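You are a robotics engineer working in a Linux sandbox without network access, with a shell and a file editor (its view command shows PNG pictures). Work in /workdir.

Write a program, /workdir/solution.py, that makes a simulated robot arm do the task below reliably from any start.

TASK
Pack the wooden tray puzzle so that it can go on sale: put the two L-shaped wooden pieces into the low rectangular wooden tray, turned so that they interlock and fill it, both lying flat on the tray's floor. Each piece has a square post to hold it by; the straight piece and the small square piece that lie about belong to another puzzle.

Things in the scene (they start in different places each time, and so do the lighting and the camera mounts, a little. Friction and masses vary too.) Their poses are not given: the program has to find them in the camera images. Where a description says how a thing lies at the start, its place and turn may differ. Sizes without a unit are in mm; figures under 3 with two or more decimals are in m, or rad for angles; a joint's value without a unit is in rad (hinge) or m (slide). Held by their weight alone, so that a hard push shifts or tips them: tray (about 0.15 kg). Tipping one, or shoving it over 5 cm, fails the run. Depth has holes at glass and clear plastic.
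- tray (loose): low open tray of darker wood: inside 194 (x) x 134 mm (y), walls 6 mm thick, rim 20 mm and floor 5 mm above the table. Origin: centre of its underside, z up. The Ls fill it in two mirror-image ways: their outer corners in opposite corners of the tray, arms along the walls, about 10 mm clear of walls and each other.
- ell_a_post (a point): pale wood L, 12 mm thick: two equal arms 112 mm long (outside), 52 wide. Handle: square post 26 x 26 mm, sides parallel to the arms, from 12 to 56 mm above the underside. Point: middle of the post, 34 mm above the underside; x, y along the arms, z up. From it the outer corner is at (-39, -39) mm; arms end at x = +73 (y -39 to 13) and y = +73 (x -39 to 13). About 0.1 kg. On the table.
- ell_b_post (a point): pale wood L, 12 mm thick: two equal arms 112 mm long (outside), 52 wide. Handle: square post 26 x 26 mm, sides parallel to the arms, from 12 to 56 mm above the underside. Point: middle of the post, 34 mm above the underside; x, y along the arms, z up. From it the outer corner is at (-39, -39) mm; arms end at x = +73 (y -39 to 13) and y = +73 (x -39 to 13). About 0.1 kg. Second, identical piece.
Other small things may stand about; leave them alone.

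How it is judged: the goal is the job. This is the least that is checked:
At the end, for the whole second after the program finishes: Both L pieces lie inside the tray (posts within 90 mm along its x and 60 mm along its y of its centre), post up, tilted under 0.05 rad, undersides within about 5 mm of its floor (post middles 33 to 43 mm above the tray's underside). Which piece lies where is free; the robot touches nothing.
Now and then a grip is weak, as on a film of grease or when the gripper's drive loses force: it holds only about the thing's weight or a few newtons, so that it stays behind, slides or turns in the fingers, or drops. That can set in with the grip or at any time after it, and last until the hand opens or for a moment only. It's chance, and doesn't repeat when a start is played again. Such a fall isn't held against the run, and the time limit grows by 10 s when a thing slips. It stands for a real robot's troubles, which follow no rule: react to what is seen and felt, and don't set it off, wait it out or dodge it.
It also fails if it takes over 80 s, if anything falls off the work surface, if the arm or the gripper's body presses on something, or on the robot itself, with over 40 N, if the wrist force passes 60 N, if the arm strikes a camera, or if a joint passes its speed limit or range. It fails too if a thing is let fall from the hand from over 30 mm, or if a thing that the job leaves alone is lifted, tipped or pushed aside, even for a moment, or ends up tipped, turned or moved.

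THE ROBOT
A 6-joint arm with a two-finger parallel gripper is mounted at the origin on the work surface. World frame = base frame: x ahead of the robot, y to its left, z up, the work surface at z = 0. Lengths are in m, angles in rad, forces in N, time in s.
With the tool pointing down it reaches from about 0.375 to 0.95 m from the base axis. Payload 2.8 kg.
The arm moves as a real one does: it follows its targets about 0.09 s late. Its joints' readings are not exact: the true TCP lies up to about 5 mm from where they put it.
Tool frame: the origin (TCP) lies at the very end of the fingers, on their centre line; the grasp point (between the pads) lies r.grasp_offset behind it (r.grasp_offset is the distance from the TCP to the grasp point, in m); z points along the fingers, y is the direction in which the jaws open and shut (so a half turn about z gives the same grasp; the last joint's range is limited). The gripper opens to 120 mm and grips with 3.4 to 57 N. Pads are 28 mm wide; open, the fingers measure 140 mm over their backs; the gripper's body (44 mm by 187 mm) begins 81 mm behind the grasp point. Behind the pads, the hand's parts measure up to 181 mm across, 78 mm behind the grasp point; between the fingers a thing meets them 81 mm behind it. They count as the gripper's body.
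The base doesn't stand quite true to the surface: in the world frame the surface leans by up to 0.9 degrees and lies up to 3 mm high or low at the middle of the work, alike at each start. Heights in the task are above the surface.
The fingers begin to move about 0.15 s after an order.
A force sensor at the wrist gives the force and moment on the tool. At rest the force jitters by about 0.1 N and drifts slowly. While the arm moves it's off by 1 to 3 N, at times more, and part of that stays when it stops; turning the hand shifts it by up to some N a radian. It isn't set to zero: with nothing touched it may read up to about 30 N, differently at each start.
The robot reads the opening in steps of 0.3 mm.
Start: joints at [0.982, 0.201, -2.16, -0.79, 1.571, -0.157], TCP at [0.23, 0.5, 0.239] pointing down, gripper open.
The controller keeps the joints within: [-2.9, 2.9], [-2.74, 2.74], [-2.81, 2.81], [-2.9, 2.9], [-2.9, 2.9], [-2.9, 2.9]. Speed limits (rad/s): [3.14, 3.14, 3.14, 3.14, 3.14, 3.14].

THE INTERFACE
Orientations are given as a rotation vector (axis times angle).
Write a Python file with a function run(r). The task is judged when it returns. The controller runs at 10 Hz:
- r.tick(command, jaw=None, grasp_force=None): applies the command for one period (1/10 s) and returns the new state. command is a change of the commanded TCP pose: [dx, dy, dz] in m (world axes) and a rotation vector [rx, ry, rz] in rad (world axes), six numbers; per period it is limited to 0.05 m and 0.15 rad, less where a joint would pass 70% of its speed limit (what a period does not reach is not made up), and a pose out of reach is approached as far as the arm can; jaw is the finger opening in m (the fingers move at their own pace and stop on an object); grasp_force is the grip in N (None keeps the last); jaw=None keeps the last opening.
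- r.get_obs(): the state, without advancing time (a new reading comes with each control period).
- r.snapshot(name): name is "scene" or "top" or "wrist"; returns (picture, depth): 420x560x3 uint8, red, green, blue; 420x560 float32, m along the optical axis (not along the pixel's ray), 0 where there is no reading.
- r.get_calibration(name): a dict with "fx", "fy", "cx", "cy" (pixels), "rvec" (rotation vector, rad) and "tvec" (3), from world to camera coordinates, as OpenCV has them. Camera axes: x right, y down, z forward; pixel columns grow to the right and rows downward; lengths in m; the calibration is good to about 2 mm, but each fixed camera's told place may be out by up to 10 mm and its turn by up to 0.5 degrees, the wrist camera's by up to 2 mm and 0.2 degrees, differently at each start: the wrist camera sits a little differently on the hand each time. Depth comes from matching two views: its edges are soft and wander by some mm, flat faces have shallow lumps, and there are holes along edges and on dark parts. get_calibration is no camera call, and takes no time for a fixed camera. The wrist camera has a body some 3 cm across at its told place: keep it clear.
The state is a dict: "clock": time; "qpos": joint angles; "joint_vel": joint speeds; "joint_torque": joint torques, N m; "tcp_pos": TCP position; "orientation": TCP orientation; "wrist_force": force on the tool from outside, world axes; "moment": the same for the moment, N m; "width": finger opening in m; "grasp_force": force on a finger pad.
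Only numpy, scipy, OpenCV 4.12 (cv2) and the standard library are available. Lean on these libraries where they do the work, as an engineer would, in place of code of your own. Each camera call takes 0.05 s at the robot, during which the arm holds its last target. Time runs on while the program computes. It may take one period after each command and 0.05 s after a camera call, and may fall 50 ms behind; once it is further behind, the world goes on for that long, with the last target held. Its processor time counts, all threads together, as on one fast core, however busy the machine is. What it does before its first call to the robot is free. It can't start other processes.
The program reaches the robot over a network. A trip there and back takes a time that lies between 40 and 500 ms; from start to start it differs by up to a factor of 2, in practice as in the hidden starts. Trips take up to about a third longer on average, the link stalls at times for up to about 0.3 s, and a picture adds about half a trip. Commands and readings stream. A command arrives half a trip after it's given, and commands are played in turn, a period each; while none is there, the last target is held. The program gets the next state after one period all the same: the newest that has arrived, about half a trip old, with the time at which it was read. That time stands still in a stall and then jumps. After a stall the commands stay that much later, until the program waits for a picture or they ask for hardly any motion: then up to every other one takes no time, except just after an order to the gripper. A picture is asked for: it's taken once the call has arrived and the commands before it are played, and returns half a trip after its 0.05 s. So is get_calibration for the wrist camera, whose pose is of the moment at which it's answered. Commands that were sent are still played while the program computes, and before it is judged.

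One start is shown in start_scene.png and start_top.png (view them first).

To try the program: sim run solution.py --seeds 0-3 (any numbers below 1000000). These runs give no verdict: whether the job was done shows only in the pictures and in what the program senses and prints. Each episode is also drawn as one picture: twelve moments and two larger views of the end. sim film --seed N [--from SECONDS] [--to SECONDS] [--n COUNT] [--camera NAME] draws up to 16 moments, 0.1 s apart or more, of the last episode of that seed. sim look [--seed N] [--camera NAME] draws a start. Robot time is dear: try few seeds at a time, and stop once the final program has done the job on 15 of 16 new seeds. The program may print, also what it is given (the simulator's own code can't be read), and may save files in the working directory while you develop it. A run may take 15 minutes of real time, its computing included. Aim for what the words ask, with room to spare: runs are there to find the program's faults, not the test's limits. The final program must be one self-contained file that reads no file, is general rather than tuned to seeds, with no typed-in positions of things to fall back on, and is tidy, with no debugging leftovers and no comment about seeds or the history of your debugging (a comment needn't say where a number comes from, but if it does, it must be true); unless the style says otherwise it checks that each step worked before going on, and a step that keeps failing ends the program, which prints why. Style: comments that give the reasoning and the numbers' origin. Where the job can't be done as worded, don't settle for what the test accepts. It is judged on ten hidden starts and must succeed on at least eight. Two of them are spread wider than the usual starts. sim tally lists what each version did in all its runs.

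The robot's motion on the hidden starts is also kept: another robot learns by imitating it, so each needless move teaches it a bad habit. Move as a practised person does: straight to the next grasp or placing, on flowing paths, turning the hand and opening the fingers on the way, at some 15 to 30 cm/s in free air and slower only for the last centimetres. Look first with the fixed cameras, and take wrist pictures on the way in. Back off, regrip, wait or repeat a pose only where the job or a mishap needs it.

View /workdir/start_scene.png

View /workdir/start_top.png

```bash
cd /workdir; ls -la; sim --help; sim run --help; sim look --help; python3 -c "import sys;print(sys.version)"; nproc; python3 -c "import matplotlib"
```

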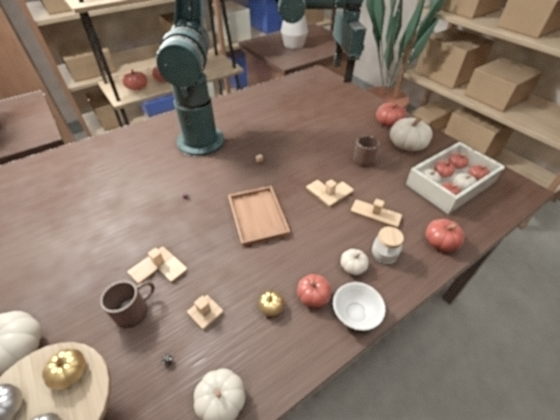

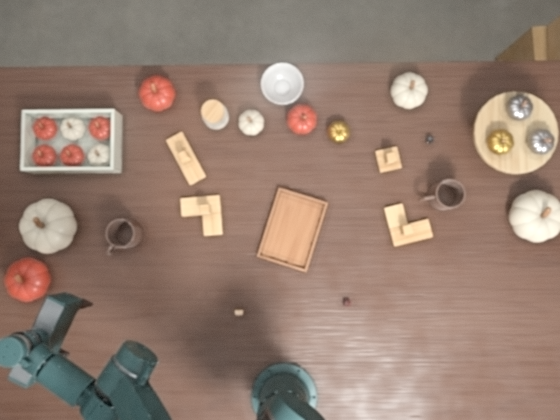

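```text
total 604
drwxr-xr-x  3 agent agent   4096 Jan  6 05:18 .
drwxr-xr-x 23 root  root    4096 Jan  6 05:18 ..
drwxr-xr-x  2 agent agent   4096 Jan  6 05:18 pics
-rw-r--r--  1 agent agent 314859 Jan  1  1970 start_scene.png
-rw-r--r--  1 agent agent 287747 Jan  1  1970 start_top.png
usage: sim [-h] {run,look,film,tally} ...

positional arguments:
  {run,look,film,tally}

options:
  -h, --help            show this help message and exit
usage: sim run [-h] [--seeds SEEDS] [--film] program

positional arguments:
  program

options:
  -h, --help     show this help message and exit
  --seeds SEEDS
  --film
usage: sim look [-h] [--seed SEED] [--camera CAMERA]

options:
  -h, --help       show this help message and exit
  --seed SEED
  --camera CAMERA
3.13.15 (main, Aug  5 2026, 12:25:43) [GCC 15.3.0]
4
Traceback (most recent call last):
  File "<string>", line 1, in <module>
    import matplotlib
ModuleNotFoundError: No module named 'matplotlib'
```

```bash
cd /workdir; for s in 1 2 3 4 5 6; do sim look --seed $s --camera top; done; sim look --seed 1 --camera wrist; ls pics
mkdir -p data
cat > cap.py <<'E'
import numpy as np, pickle, time, os
def run(r):
    d={}
    o=r.get_obs(); print(o, r.grasp_offset, [a for a in dir(r) if not a.startswith('_')])
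    for n in ('top','scene','wrist'):
        d[n]=(r.snapshot(n), r.get_calibration(n)); print(n,d[n][1], r.get_obs()['clock'])
    d['obs']=o
    k=len(os.listdir('/workdir/data'))
    pickle.dump(d,open('/workdir/data/cap%d.pkl'%k,'wb'))
E
sim run cap.py --seeds 0-1; ls data pics
```

```text
picture: /workdir/pics/look_1.png
picture: /workdir/pics/look_2.png
picture: /workdir/pics/look_3.png
picture: /workdir/pics/look_4.png
picture: /workdir/pics/look_5.png
picture: /workdir/pics/look_6.png
picture: /workdir/pics/look_7.png
look_1.png
look_2.png
look_3.png
look_4.png
look_5.png
look_6.png
look_7.png
seed 0: ran (1.96 s)
  peaks (forces smoothed over 0.04 s; joint_speed as a share of its limit): {'wrist_N': 0.14, 'joint_speed': 0.0}
  printed:
    {'clock': 0.0, 'qpos': array([ 0.98150062,  0.20565775, -2.16067867, -0.78563667,  1.57079332,
           -0.15746664]), 'joint_vel': array([ 0.00146526, -0.00024592, -0.00203458,  0.00079204,  0.00015835,
            0.00011305]), 'joint_torque': array([ 1.54713114e-01, -2.36679296e+01,  2.32936117e+01, -3.84545788e+00,
           -3.29861147e-04,  4.17232753e-03]), 'tcp_pos': array([0.22925259, 0.49806852, 0.23476533]), 'orientation': array([ 2.64241545,  1.69178083, -0.01423451]), 'wrist_force': array([  8.62700841,  16.72028423, -28.01535318]), 'moment': array([ 0.40831683, -0.50297618, -0.17352549]), 'grasp_force': 0.0, 'width': 0.12017599999999999} 0.0115 ['IKError', 'get_calibration', 'get_obs', 'grasp_offset', 'snapshot', 'tick']
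    top {'fx': 502.2436562224853, 'fy': 502.2436562224853, 'cx': 274.805952009158, 'cy': 208.61557404133603, 'rvec': array([ 2.16082358, -2.18393187,  0.08144847]), 'tvec': array([0.0070976 , 0.5372271 , 1.37888201])} 0.125
    scene {'fx': 327.5787672928962, 'fy': 327.5787672928962, 'cx': 282.6827494802236, 'cy': 208.89576836556097, 'rvec': array([ 2.18048131,  1.15628119, -0.40975277]), 'tvec': array([-0.30792231, -0.28717345,  1.30633955])} 0.3583
    wrist {'fx': 394.7564107929568, 'fy': 394.7564107929568, 'cx': 283.45337170239793, 'cy': 213.03849031328554, 'rvec': array([-2.82793474,  0.61767678,  0.08120343]), 'tvec': array([-0.01652218,  0.4997164 ,  0.53834624])} 0.6167
seed 1: ran (1.97 s)
  peaks (forces smoothed over 0.04 s; joint_speed as a share of its limit): {'wrist_N': 0.14, 'joint_speed': 0.0}
  printed:
    {'clock': 0.0, 'qpos': array([ 0.98153216,  0.20568666, -2.16072265, -0.78566807,  1.57080223,
           -0.15738322]), 'joint_vel': array([ 0.000517  ,  0.00042254, -0.00183233,  0.00130568,  0.00279706,
            0.00130954]), 'joint_torque': array([ 1.57134265e-01, -2.36825703e+01,  2.32991376e+01, -3.84379980e+00,
            1.20077872e-02,  1.01034861e-02]), 'tcp_pos': array([0.22922544, 0.49806249, 0.23473583]), 'orientation': array([ 2.64245156,  1.69170722, -0.01429936]), 'wrist_force': array([  2.52837749, -15.84070567,  -7.22146038]), 'moment': array([-0.16520824,  0.07236472, -0.20350267]), 'grasp_force': 0.0, 'width': 0.12017599999999999} 0.0115 ['IKError', 'get_calibration', 'get_obs', 'grasp_offset', 'snapshot', 'tick']
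    top {'fx': 502.2436562224853, 'fy': 502.2436562224853, 'cx': 274.805952009158, 'cy': 208.61557404133603, 'rvec': array([ 2.14239885, -2.18733718,  0.0830172 ]), 'tvec': array([0.0329085 , 0.52737921, 1.39400475])} 0.1333
    scene {'fx': 327.5787672928962, 'fy': 327.5787672928962, 'cx': 282.6827494802236, 'cy': 208.89576836556097, 'rvec': array([ 2.16208306,  1.10991734, -0.40791935]), 'tvec': array([-0.32907499, -0.27672443,  1.28758036])} 0.3333
    wrist {'fx': 394.7564107929568, 'fy': 394.7564107929568, 'cx': 283.45337170239793, 'cy': 213.03849031328554, 'rvec': array([-2.82792907,  0.6176735 ,  0.08120769]), 'tvec': array([-0.0165211 ,  0.49971248,  0.53834642])} 0.625
2 run
data:
cap0.pkl
cap1.pkl

pics:
look_1.png
look_2.png
look_3.png
look_4.png
look_5.png
look_6.png
look_7.png
```

```bash
cd /workdir; python3 -c "
import cv2,numpy as np,pickle
ims=[cv2.imread('pics/look_%d.png'%i) for i in range(1,7)]
print(ims[0].shape)
cv2.imwrite('m.png',np.vstack([np.hstack(ims[:3]),np.hstack(ims[3:])]))
d=pickle.load(open('data/cap0.pkl','rb'))
rows=[]
for n in ('top','scene','wrist'):
    (im,dep),c=d[n]
    R=cv2.Rodrigues(c['rvec'])[0];u,v=np.meshgrid(np.arange(560),np.arange(420))
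    P=(np.dstack([(u-c['cx'])/c['fx']*dep,(v-c['cy'])/c['fy']*dep,dep])-c['tvec'])@R
    print(n,-R.T@c['tvec'],R)
    h=cv2.applyColorMap(np.clip((P[...,2]+.02)/.09*255,0,255).astype('uint8'),cv2.COLORMAP_TURBO);h[dep==0]=0
    rows.append(np.vstack([im[...,::-1],h]))
cv2.imwrite('d.png',np.hstack(rows))
o=d['obs'];Rt=cv2.Rodrigues(o['orientation'])[0];print(Rt,Rt.T@(-R.T@c['tvec']-o['tcp_pos']),Rt.T@R.T)
"
```

View /workdir/m.png

View /workdir/d.png

```text
(420, 560, 3)
top [ 3.94534469e-01 -1.24708848e-03  1.43763766e+00] [[-0.01989363 -0.99963464 -0.01829836]
 [-0.99537191  0.02152318 -0.09365631]
 [ 0.09401593  0.01635051 -0.99543642]]
scene [ 1.05624083 -0.38737936  0.75961996] [[ 0.59031094  0.80682372  0.02384263]
 [ 0.59936124 -0.41835402 -0.68245587]
 [-0.54064693  0.41715152 -0.73053782]]
wrist [0.27365602 0.55461846 0.39662719] [[ 0.9088214  -0.41718044 -0.00203562]
 [-0.4035295  -0.88030032  0.24947003]
 [-0.10586598 -0.22590227 -0.96838038]]
[[ 0.41855264  0.90817569 -0.0055317 ]
 [ 0.90813944 -0.41858627 -0.00826429]
 [-0.00982092 -0.00156451 -0.99995055]] [ 0.06836732  0.01642395 -0.16259652] [[ 1.55158576e-03 -9.70783796e-01 -2.39950856e-01]
 [ 9.99998692e-01  1.61564930e-03 -7.02745013e-05]
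 [ 4.55897780e-04 -2.39950433e-01  9.70785034e-01]]
```

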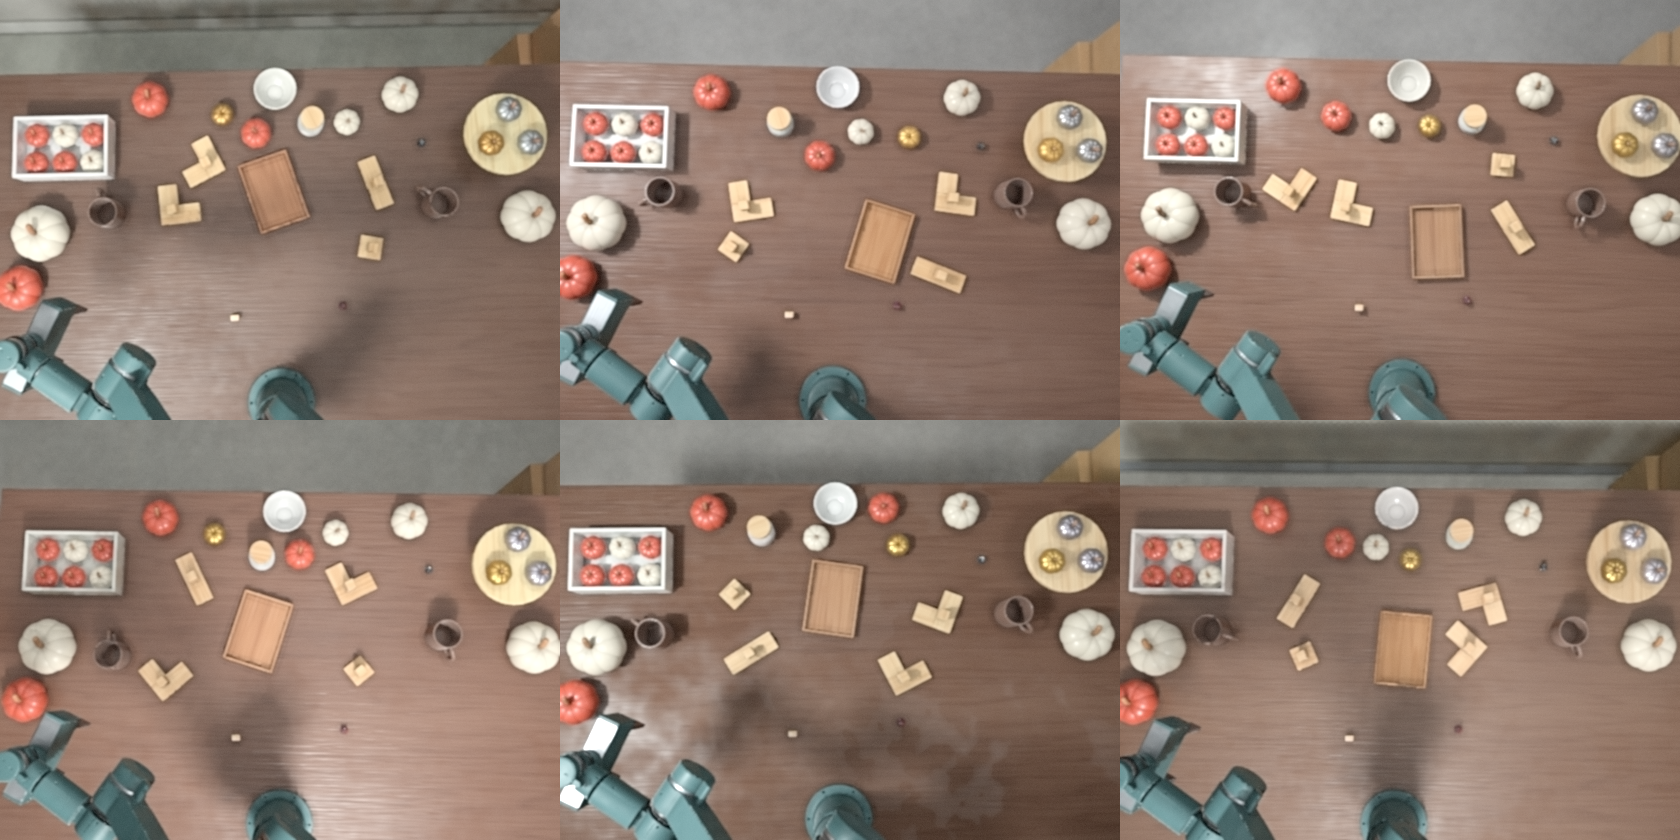

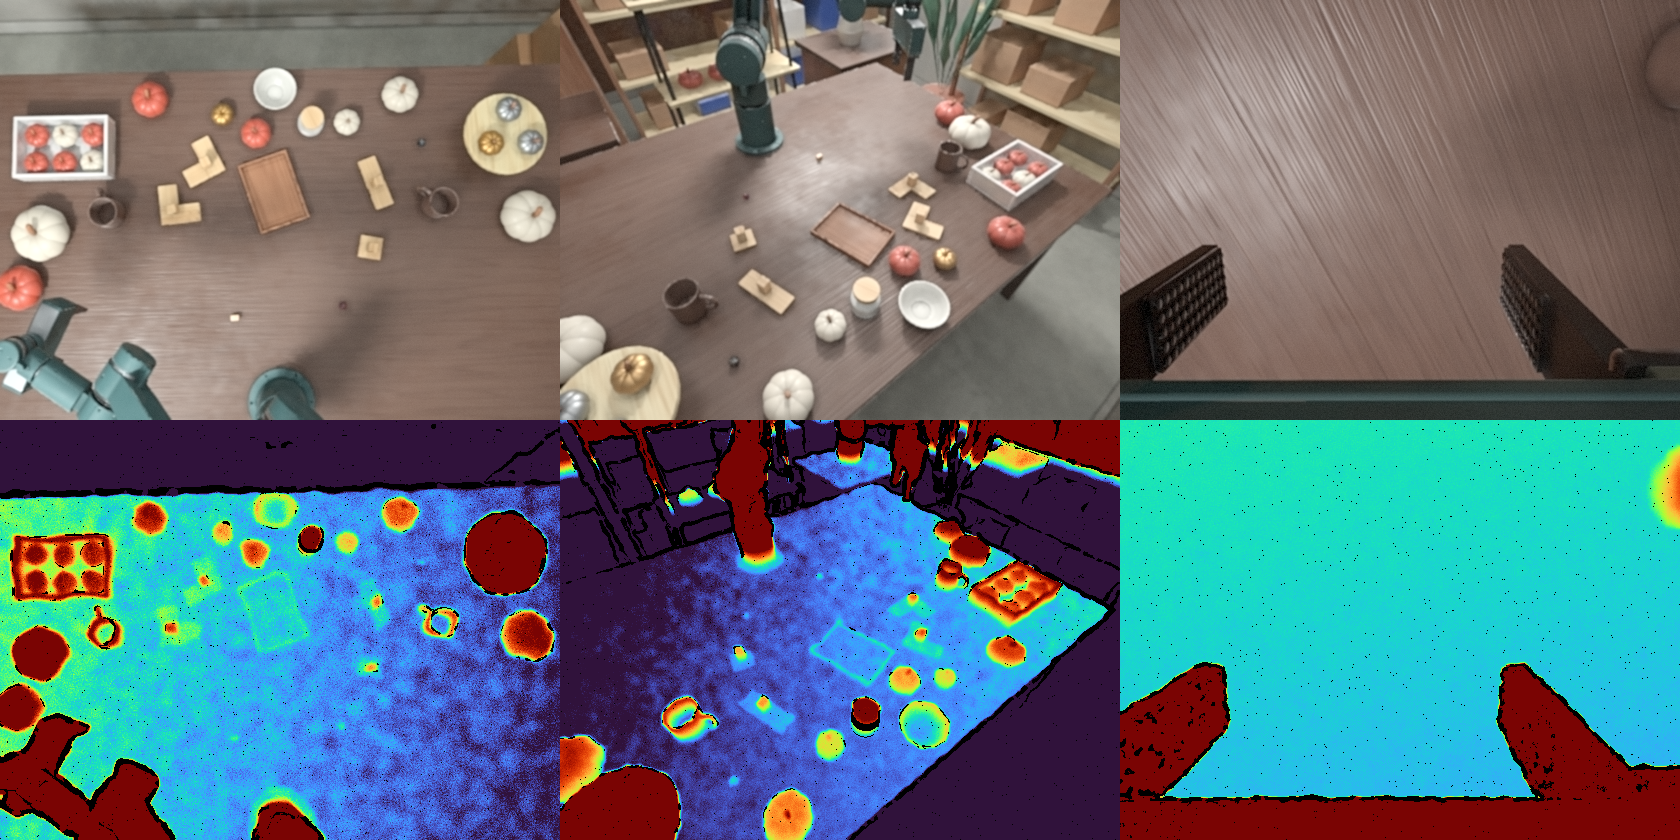

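```bash
cd /workdir; cat > t0.py <<'E'
import cv2,numpy as np,pickle
rows=[]
for k in (0,1):
    d=pickle.load(open('data/cap%d.pkl'%k,'rb'))
    (im,dep),c=d['top']
    R=cv2.Rodrigues(c['rvec'])[0];u,v=np.meshgrid(np.arange(560),np.arange(420))
    P=(np.dstack([(u-c['cx'])/c['fx']*dep,(v-c['cy'])/c['fy']*dep,dep])-c['tvec'])@R
    m=(dep>0)&(abs(P[...,2])<.03)
    for t in (.015,.008,.005,.005):
        A=np.c_[P[m][:,:2],np.ones(m.sum())];w=np.linalg.lstsq(A,P[m][:,2],rcond=None)[0]
        h=P[...,2]-P[...,:2]@w[:2]-w[2];m=(dep>0)&(abs(h)<t)
    print(w,h[m].std())
    hh=cv2.applyColorMap(np.clip((h+.01)/.14*255,0,255).astype('uint8'),cv2.COLORMAP_TURBO);hh[dep==0]=0
    f=im.astype(float)+1
    y=(f[...,1]-f[...,2])/f.sum(2)
    yy=cv2.applyColorMap(np.clip(y/.13*255,0,255).astype('uint8'),cv2.COLORMAP_TURBO)
    rows.append(np.hstack([im[...,::-1],hh,yy]))
    print([round(float(np.max(cv2.medianBlur(h.astype('f4'),3)[b-22:b+22,a-22:a+22])),3) for a,b in((105,212),(440,202),(311,121),(256,132),(40,235),(20,287),(60,150))])
cv2.imwrite('d.png',np.vstack(rows))
E
python3 t0.py
```

View /workdir/d.png

```text
[ 0.00623521  0.02025997 -0.00305406] 0.0026034730610928827
Traceback (most recent call last):
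  File "/workdir/t0.py", line 18, in <module>
    print([round(float(np.max(cv2.medianBlur(h.astype('f4'),3)[b-22:b+22,a-22:a+22])),3) for a,b in((105,212),(440,202),(311,121),(256,132),(40,235),(20,287),(60,150))])
                       ~~~~~~^^^^^^^^^^^^^^^^^^^^^^^^^^^^^^^^^^^^^^^^^^^^^^^^^^^^^^^
ValueError: zero-size array to reduction operation maximum which has no identity
```

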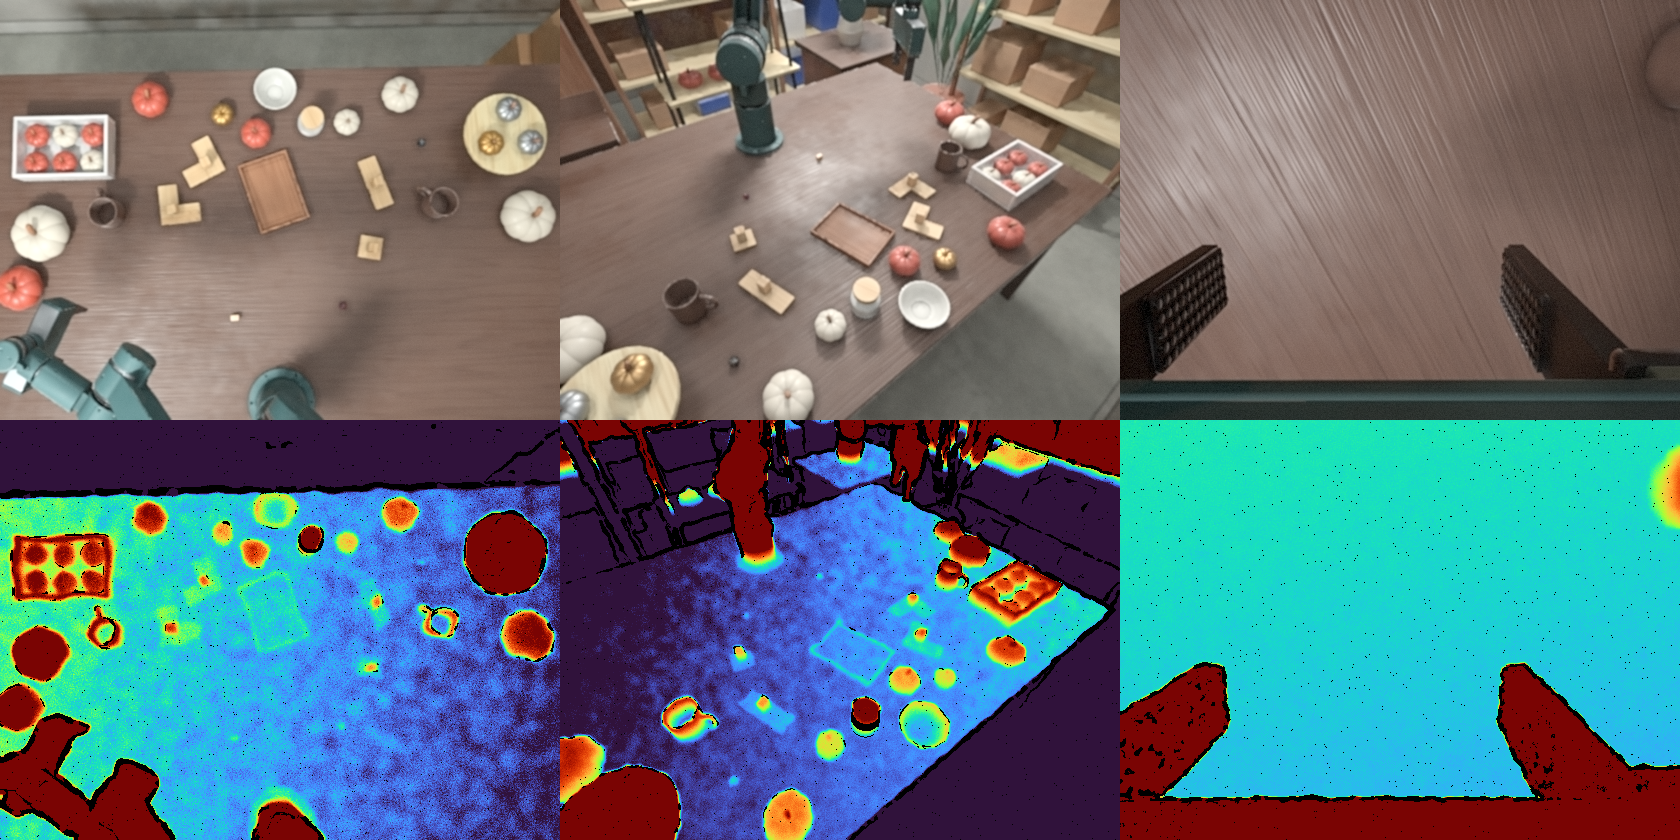

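```bash
cd /workdir; sed -i 's/(20,287)/(23,287)/' t0.py; python3 t0.py
```

View /workdir/d.png

```text
[ 0.00623521  0.02025997 -0.00305406] 0.0026034730610928827
[1.438, 1.438, 1.438, 0.059, 1.438, 1.438, 1.438]
[ 0.00703244  0.01438534 -0.00858289] 0.002605204825029102
[1.426, 1.426, 1.426, 1.426, 1.426, 1.426, 1.426]
```

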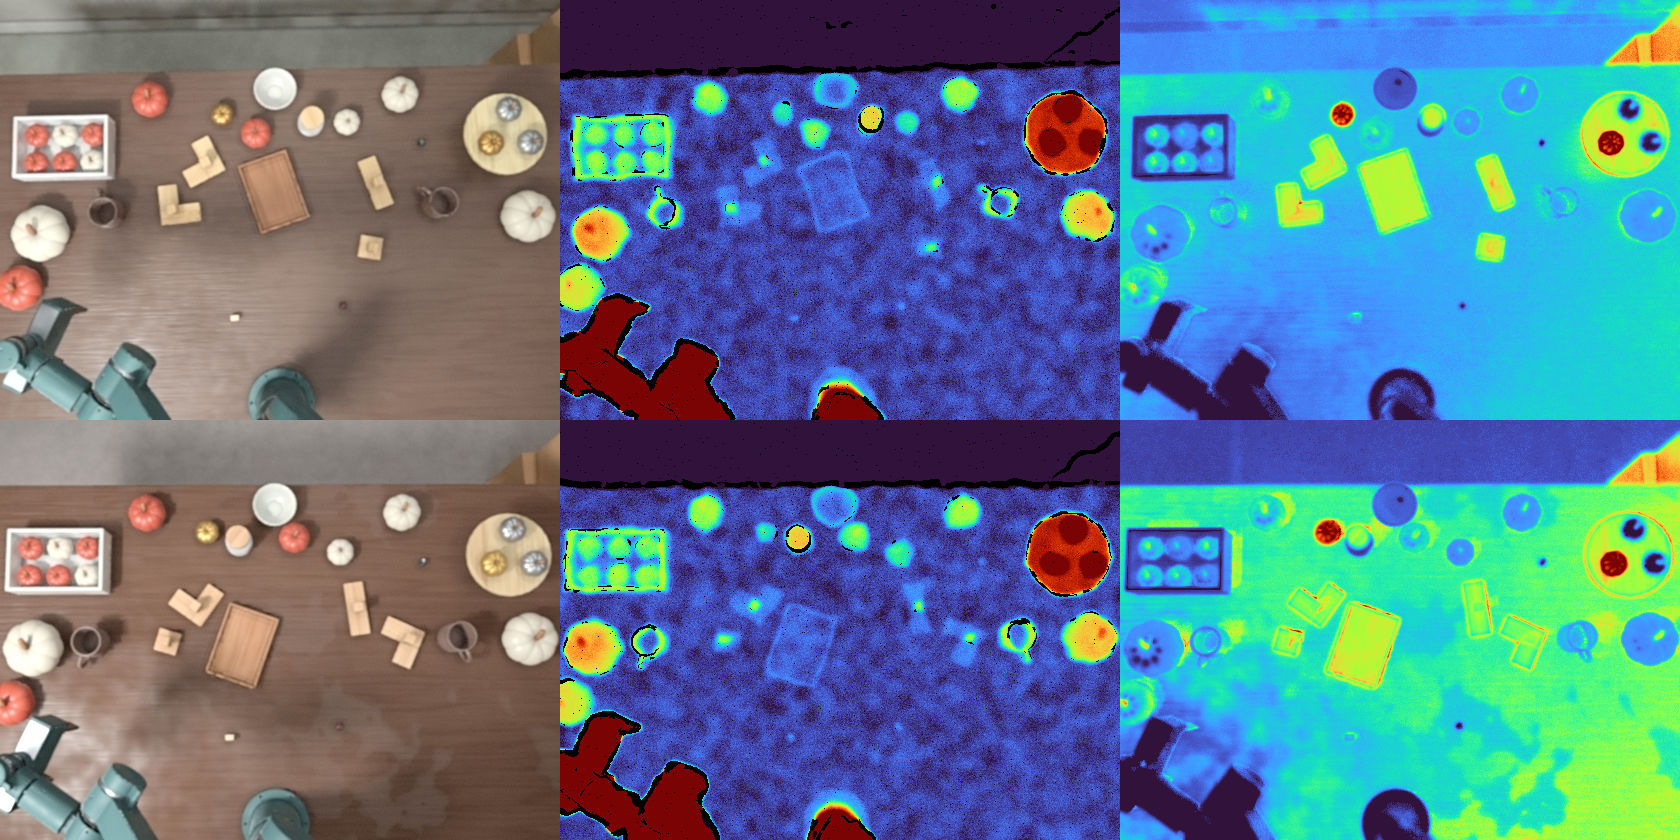

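```bash
cd /workdir; cat > base.py <<'E'
import cv2
import numpy as np
from scipy import ndimage, optimize
from scipy.spatial.transform import Rotation, Slerp
cv2.setNumThreads(1)
def pose(xyz=(0,0,0), rotvec=(0,0,0)):
    T=np.eye(4); T[:3,:3]=Rotation.from_rotvec(rotvec).as_matrix(); T[:3,3]=xyz; return T
def flat(x,y,z,yaw): return pose((x,y,z),(0,0,yaw))
def apply(T,p): return p@T[:3,:3].T+T[:3,3]
inv=np.linalg.inv
def yaw_of(T): return np.arctan2(T[1,0],T[0,0])
def box_distance(p,lo,hi):
    q=np.maximum(np.asarray(lo)-p,p-np.asarray(hi))
    return np.linalg.norm(np.maximum(q,0),axis=-1)+np.minimum(q.max(-1),0)
def ell_outline(p): return np.minimum(box_distance(p,(-.039,-.039),(.073,.013)),box_distance(p,(-.039,-.039),(.013,.073)))
def tray_outline(p): return box_distance(p,(-.103,-.073),(.103,.073))
def cam_pose(c): return inv(pose(c['tvec'],c['rvec']))
class View:
    def __init__(s,shot,c,T):
        s.rgb,s.depth=shot; s.c=c; s.T=T
    def points(s,step=1):
        c=s.c;v,u=np.mgrid[0:420:step,0:560:step];d=s.depth[::step,::step]
        return apply(s.T,np.dstack([(u-c['cx'])/c['fx']*d,(v-c['cy'])/c['fy']*d,d])),d>0
    def project(s,p):
        q=apply(inv(s.T),p);c=s.c
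        return (q[...,0]/q[...,2]*c['fx']+c['cx']).astype('f4'),(q[...,1]/q[...,2]*c['fy']+c['cy']).astype('f4'),q[...,2]
def plane(p):
    keep=abs(p[:,2])<.035;A=np.c_[p[:,:2],np.ones(len(p))]
    for t in (.012,.006,.005,.005):
        w=np.linalg.lstsq(A[keep],p[keep,2],rcond=None)[0];keep=abs(p[:,2]-A@w)<t
    return w
CELL=.005
GRID=np.stack(np.meshgrid(np.arange(.25,.95,CELL),np.arange(-.6,.6,CELL),indexing='ij'),-1)
def survey(view):
    P,ok=view.points();w=plane(P[::4,::4][ok[::4,::4]])
    h=np.where(ok,P[...,2]-P[...,:2]@w[:2]-w[2],0).astype('f4')
    f=view.rgb.astype('f4');y=(f[...,0]+f[...,1])/2-f[...,2]
    u,v,_=view.project(np.dstack([GRID,GRID@w[:2]+w[2]+.012]))
    Y=cv2.remap(y,u,v,cv2.INTER_LINEAR);H=cv2.remap(cv2.blur(h,(3,3)),u,v,cv2.INTER_LINEAR)
    tall=(abs(H)>.065).astype('f4')
    k=np.stack(np.meshgrid(*[np.arange(-29,30)*CELL]*2,indexing='ij'),-1)
    out=[]
    for outline,span,n in ((tray_outline,np.pi,1),(ell_outline,2*np.pi,4)):
        angs=np.arange(0,span,np.pi/18);S=[]
        for a in angs:
            d=outline(k@flat(0,0,0,a)[:2,:2]);m=(d<.018).astype('f4');m/=m.sum()
            t=np.clip(.5-d/.008,0,1);t=(t-(t*m).sum());t=(t*m/np.sqrt((t*t*m).sum())).astype('f4')
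            var=cv2.filter2D(Y*Y,-1,m)-cv2.filter2D(Y,-1,m)**2
            S.append(cv2.filter2D(Y,-1,t)/np.sqrt(var+9)-cv2.filter2D(tall,-1,m))
        S=np.array(S);B=S.max(0);res=[]
        for _ in range(n+1):
            i,j=np.unravel_index(B.argmax(),B.shape)
            res.append((*GRID[i,j],angs[S[:,i,j].argmax()],B[i,j],H[i-3:i+4,j-3:j+4].max()))
            B[np.linalg.norm(GRID-GRID[i,j],axis=-1)<.06]=-1
        out.append(np.array(res))
    return out,w
E
cat > t1.py <<'E'
from base import *
import pickle,time
np.set_printoptions(precision=3,suppress=True)
for k in (0,1):
    d=pickle.load(open('data/cap%d.pkl'%k,'rb'));t=time.time()
    o,w=survey(View(d['top'][0],d['top'][1],cam_pose(d['top'][1])));print(o[0],o[1],time.time()-t,sep='\n')
E
python3 t1.py
cat base.py > cap.py; cat >> cap.py <<'E'
import pickle,os,time
def run(r):
    o=r.get_obs();log=[];shots=[]
    c=r.get_calibration('top');sh=r.snapshot('top');(tr,el),w=survey(View(sh,c,cam_pose(c)))
    cur=pose(o['tcp_pos'],o['orientation'])
    for x,y,z,a in ((*el[0,:2],.11,el[0,2]),(*tr[0,:2],.10,tr[0,2]),(*el[1,:2],.11,el[1,2])):
        a=(a+np.pi/4)%(np.pi/2)-np.pi/4
        G=flat(x,y,z,a)@pose(rotvec=(np.pi,0,0));A=cur.copy()
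        n=int(np.linalg.norm(G[:3,3]-A[:3,3])/.018)+5
        rv=Rotation.from_matrix(G[:3,:3]@A[:3,:3].T).as_rotvec();s=(1-np.cos(np.linspace(0,np.pi,n+1)))/2
        for i in range(n):
            ds=s[i+1]-s[i];d=np.r_[(G[:3,3]-A[:3,3])*ds,rv*ds];d[2]+=.03*(np.sin(np.pi*s[i+1])-np.sin(np.pi*s[i]))
            o=r.tick(d,jaw=.06);log.append(o)
        cur=G
        s_=r.snapshot('wrist');o1=r.get_obs();cw=r.get_calibration('wrist');o2=r.get_obs()
        print(G[:3,3]);
        for q in (log[-1],o1,o2):print(q['clock'],q['tcp_pos'],Rotation.from_matrix(pose(rotvec=q['orientation'])[:3,:3]@G[:3,:3].T).as_rotvec(),q['wrist_force'],q['qpos'][[0,5]],a)
        print(np.round(inv(pose(o2['tcp_pos'],o2['orientation']))@cam_pose(cw),4))
        shots.append((s_,cw,o1,o2))
    pickle.dump((sh,c,tr,el,shots,log),open('/workdir/data/w%d.pkl'%int(time.time()*1000%1e6),'wb'))
E
sim run cap.py --seeds 2; ls data
```

```text
[[0.58  0.025 0.349 0.921 0.008]
 [0.52  0.595 0.    0.508 0.008]]
[[ 0.53   0.31   4.887  0.932  0.054]
 [ 0.665  0.215  0.524  0.931  0.047]
 [ 0.86   0.375  1.745  0.631  0.065]
 [ 0.6   -0.255  4.189  0.599  0.055]
 [ 0.645  0.02   1.92   0.597  0.007]]
0.31275320053100586
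[[ 0.495  0.095  2.793  0.922  0.011]
 [ 0.945  0.575  0.     0.545 -0.001]]
[[ 0.505 -0.37   1.047  0.899  0.058]
 [ 0.6    0.225  5.585  0.884  0.058]
 [ 0.88   0.36   1.571  0.616  0.068]
 [ 0.8   -0.055  1.745  0.593  0.063]
 [ 0.535  0.06   1.222  0.586  0.01 ]]
0.2902200222015381
seed 2: ran (12.92 s, 0.39 s of it while the program computed)
  peaks (forces smoothed over 0.04 s; joint_speed as a share of its limit): {'wrist_N': 2.35, 'joint_speed': 0.2}
  printed:
    [ 0.58  -0.325  0.11 ]
    6.125 [ 0.5780493  -0.31682926  0.11532111] [-0.00309194 -0.00910137  0.01079702] [ -1.11054098  -6.50982551 -23.66846078] [-0.63365584 -0.46990655] -0.17453292519943275
    6.45 [ 0.5808635  -0.32340282  0.11369718] [-0.00318513 -0.00923533  0.00028979] [ -1.13367713  -6.5222223  -23.86266678] [-0.63916573 -0.46490884] -0.17453292519943275
    6.55 [ 0.5809138  -0.32343143  0.11373158] [-0.00318295 -0.00929691  0.00018106] [ -1.24744498  -6.43964068 -24.02498647] [-0.63916889 -0.46480302] -0.17453292519943275
    [[ 1.500e-03 -9.708e-01 -2.400e-01  6.840e-02]
     [ 1.000e+00  1.600e-03 -0.000e+00  1.640e-02]
     [ 4.000e-04 -2.400e-01  9.708e-01 -1.626e-01]
     [ 0.000e+00  0.000e+00  0.000e+00  1.000e+00]]
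    [ 0.455 -0.125  0.1  ]
    8.3417 [ 0.46263111 -0.13163899  0.11160882] [-0.00529824 -0.01775745  0.00396317] [ -1.35236354  -5.88907581 -23.32581562] [-0.45906684 -0.11393546] -0.34906585039886595
    8.5667 [ 0.45697442 -0.12409763  0.10513136] [-0.0044322  -0.01164198 -0.00034884] [ -1.24560766  -6.57209143 -24.3745987 ] [-0.44883739 -0.09941614] -0.34906585039886595
    8.6583 [ 0.45676717 -0.12396038  0.10469689] [-0.00482695 -0.01102064 -0.00049634] [ -1.15299783  -6.67721203 -24.03673666] [-0.44843947 -0.09887472] -0.34906585039886595
    [[ 1.500e-03 -9.708e-01 -2.401e-01  6.840e-02]
     [ 1.000e+00  1.600e-03 -1.000e-04  1.640e-02]
     [ 4.000e-04 -2.401e-01  9.708e-01 -1.625e-01]
     [ 0.000e+00  0.000e+00  0.000e+00  1.000e+00]]
    [0.545 0.26  0.11 ]
    11.2583 [0.54399084 0.25487514 0.11495533] [ 0.00010842 -0.0093464  -0.00872054] [ -0.65221883  -6.05083204 -24.14206503] [0.29518916 0.12936494] 0.17453292519943275
    11.4833 [0.54573726 0.26127288 0.11365512] [ 0.00019225 -0.00962362 -0.00013335] [ -1.18240934  -6.50008315 -23.9085765 ] [0.30458617 0.1301741 ] 0.17453292519943275
    11.575 [0.54585615 0.26128371 0.11371701] [ 0.00014434 -0.00978182 -0.00016748] [ -1.08501384  -6.89068769 -23.9541544 ] [0.30458127 0.13020272] 0.17453292519943275
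    [[ 1.500e-03 -9.708e-01 -2.400e-01  6.840e-02]
     [ 1.000e+00  1.500e-03 -1.000e-04  1.650e-02]
     [ 4.000e-04 -2.400e-01  9.708e-01 -1.626e-01]
     [ 0.000e+00  0.000e+00  0.000e+00  1.000e+00]]
seed 2 drawn, picture: /workdir/pics/film_3_2.png
1 run
cap0.pkl
cap1.pkl
w885631.pkl
```

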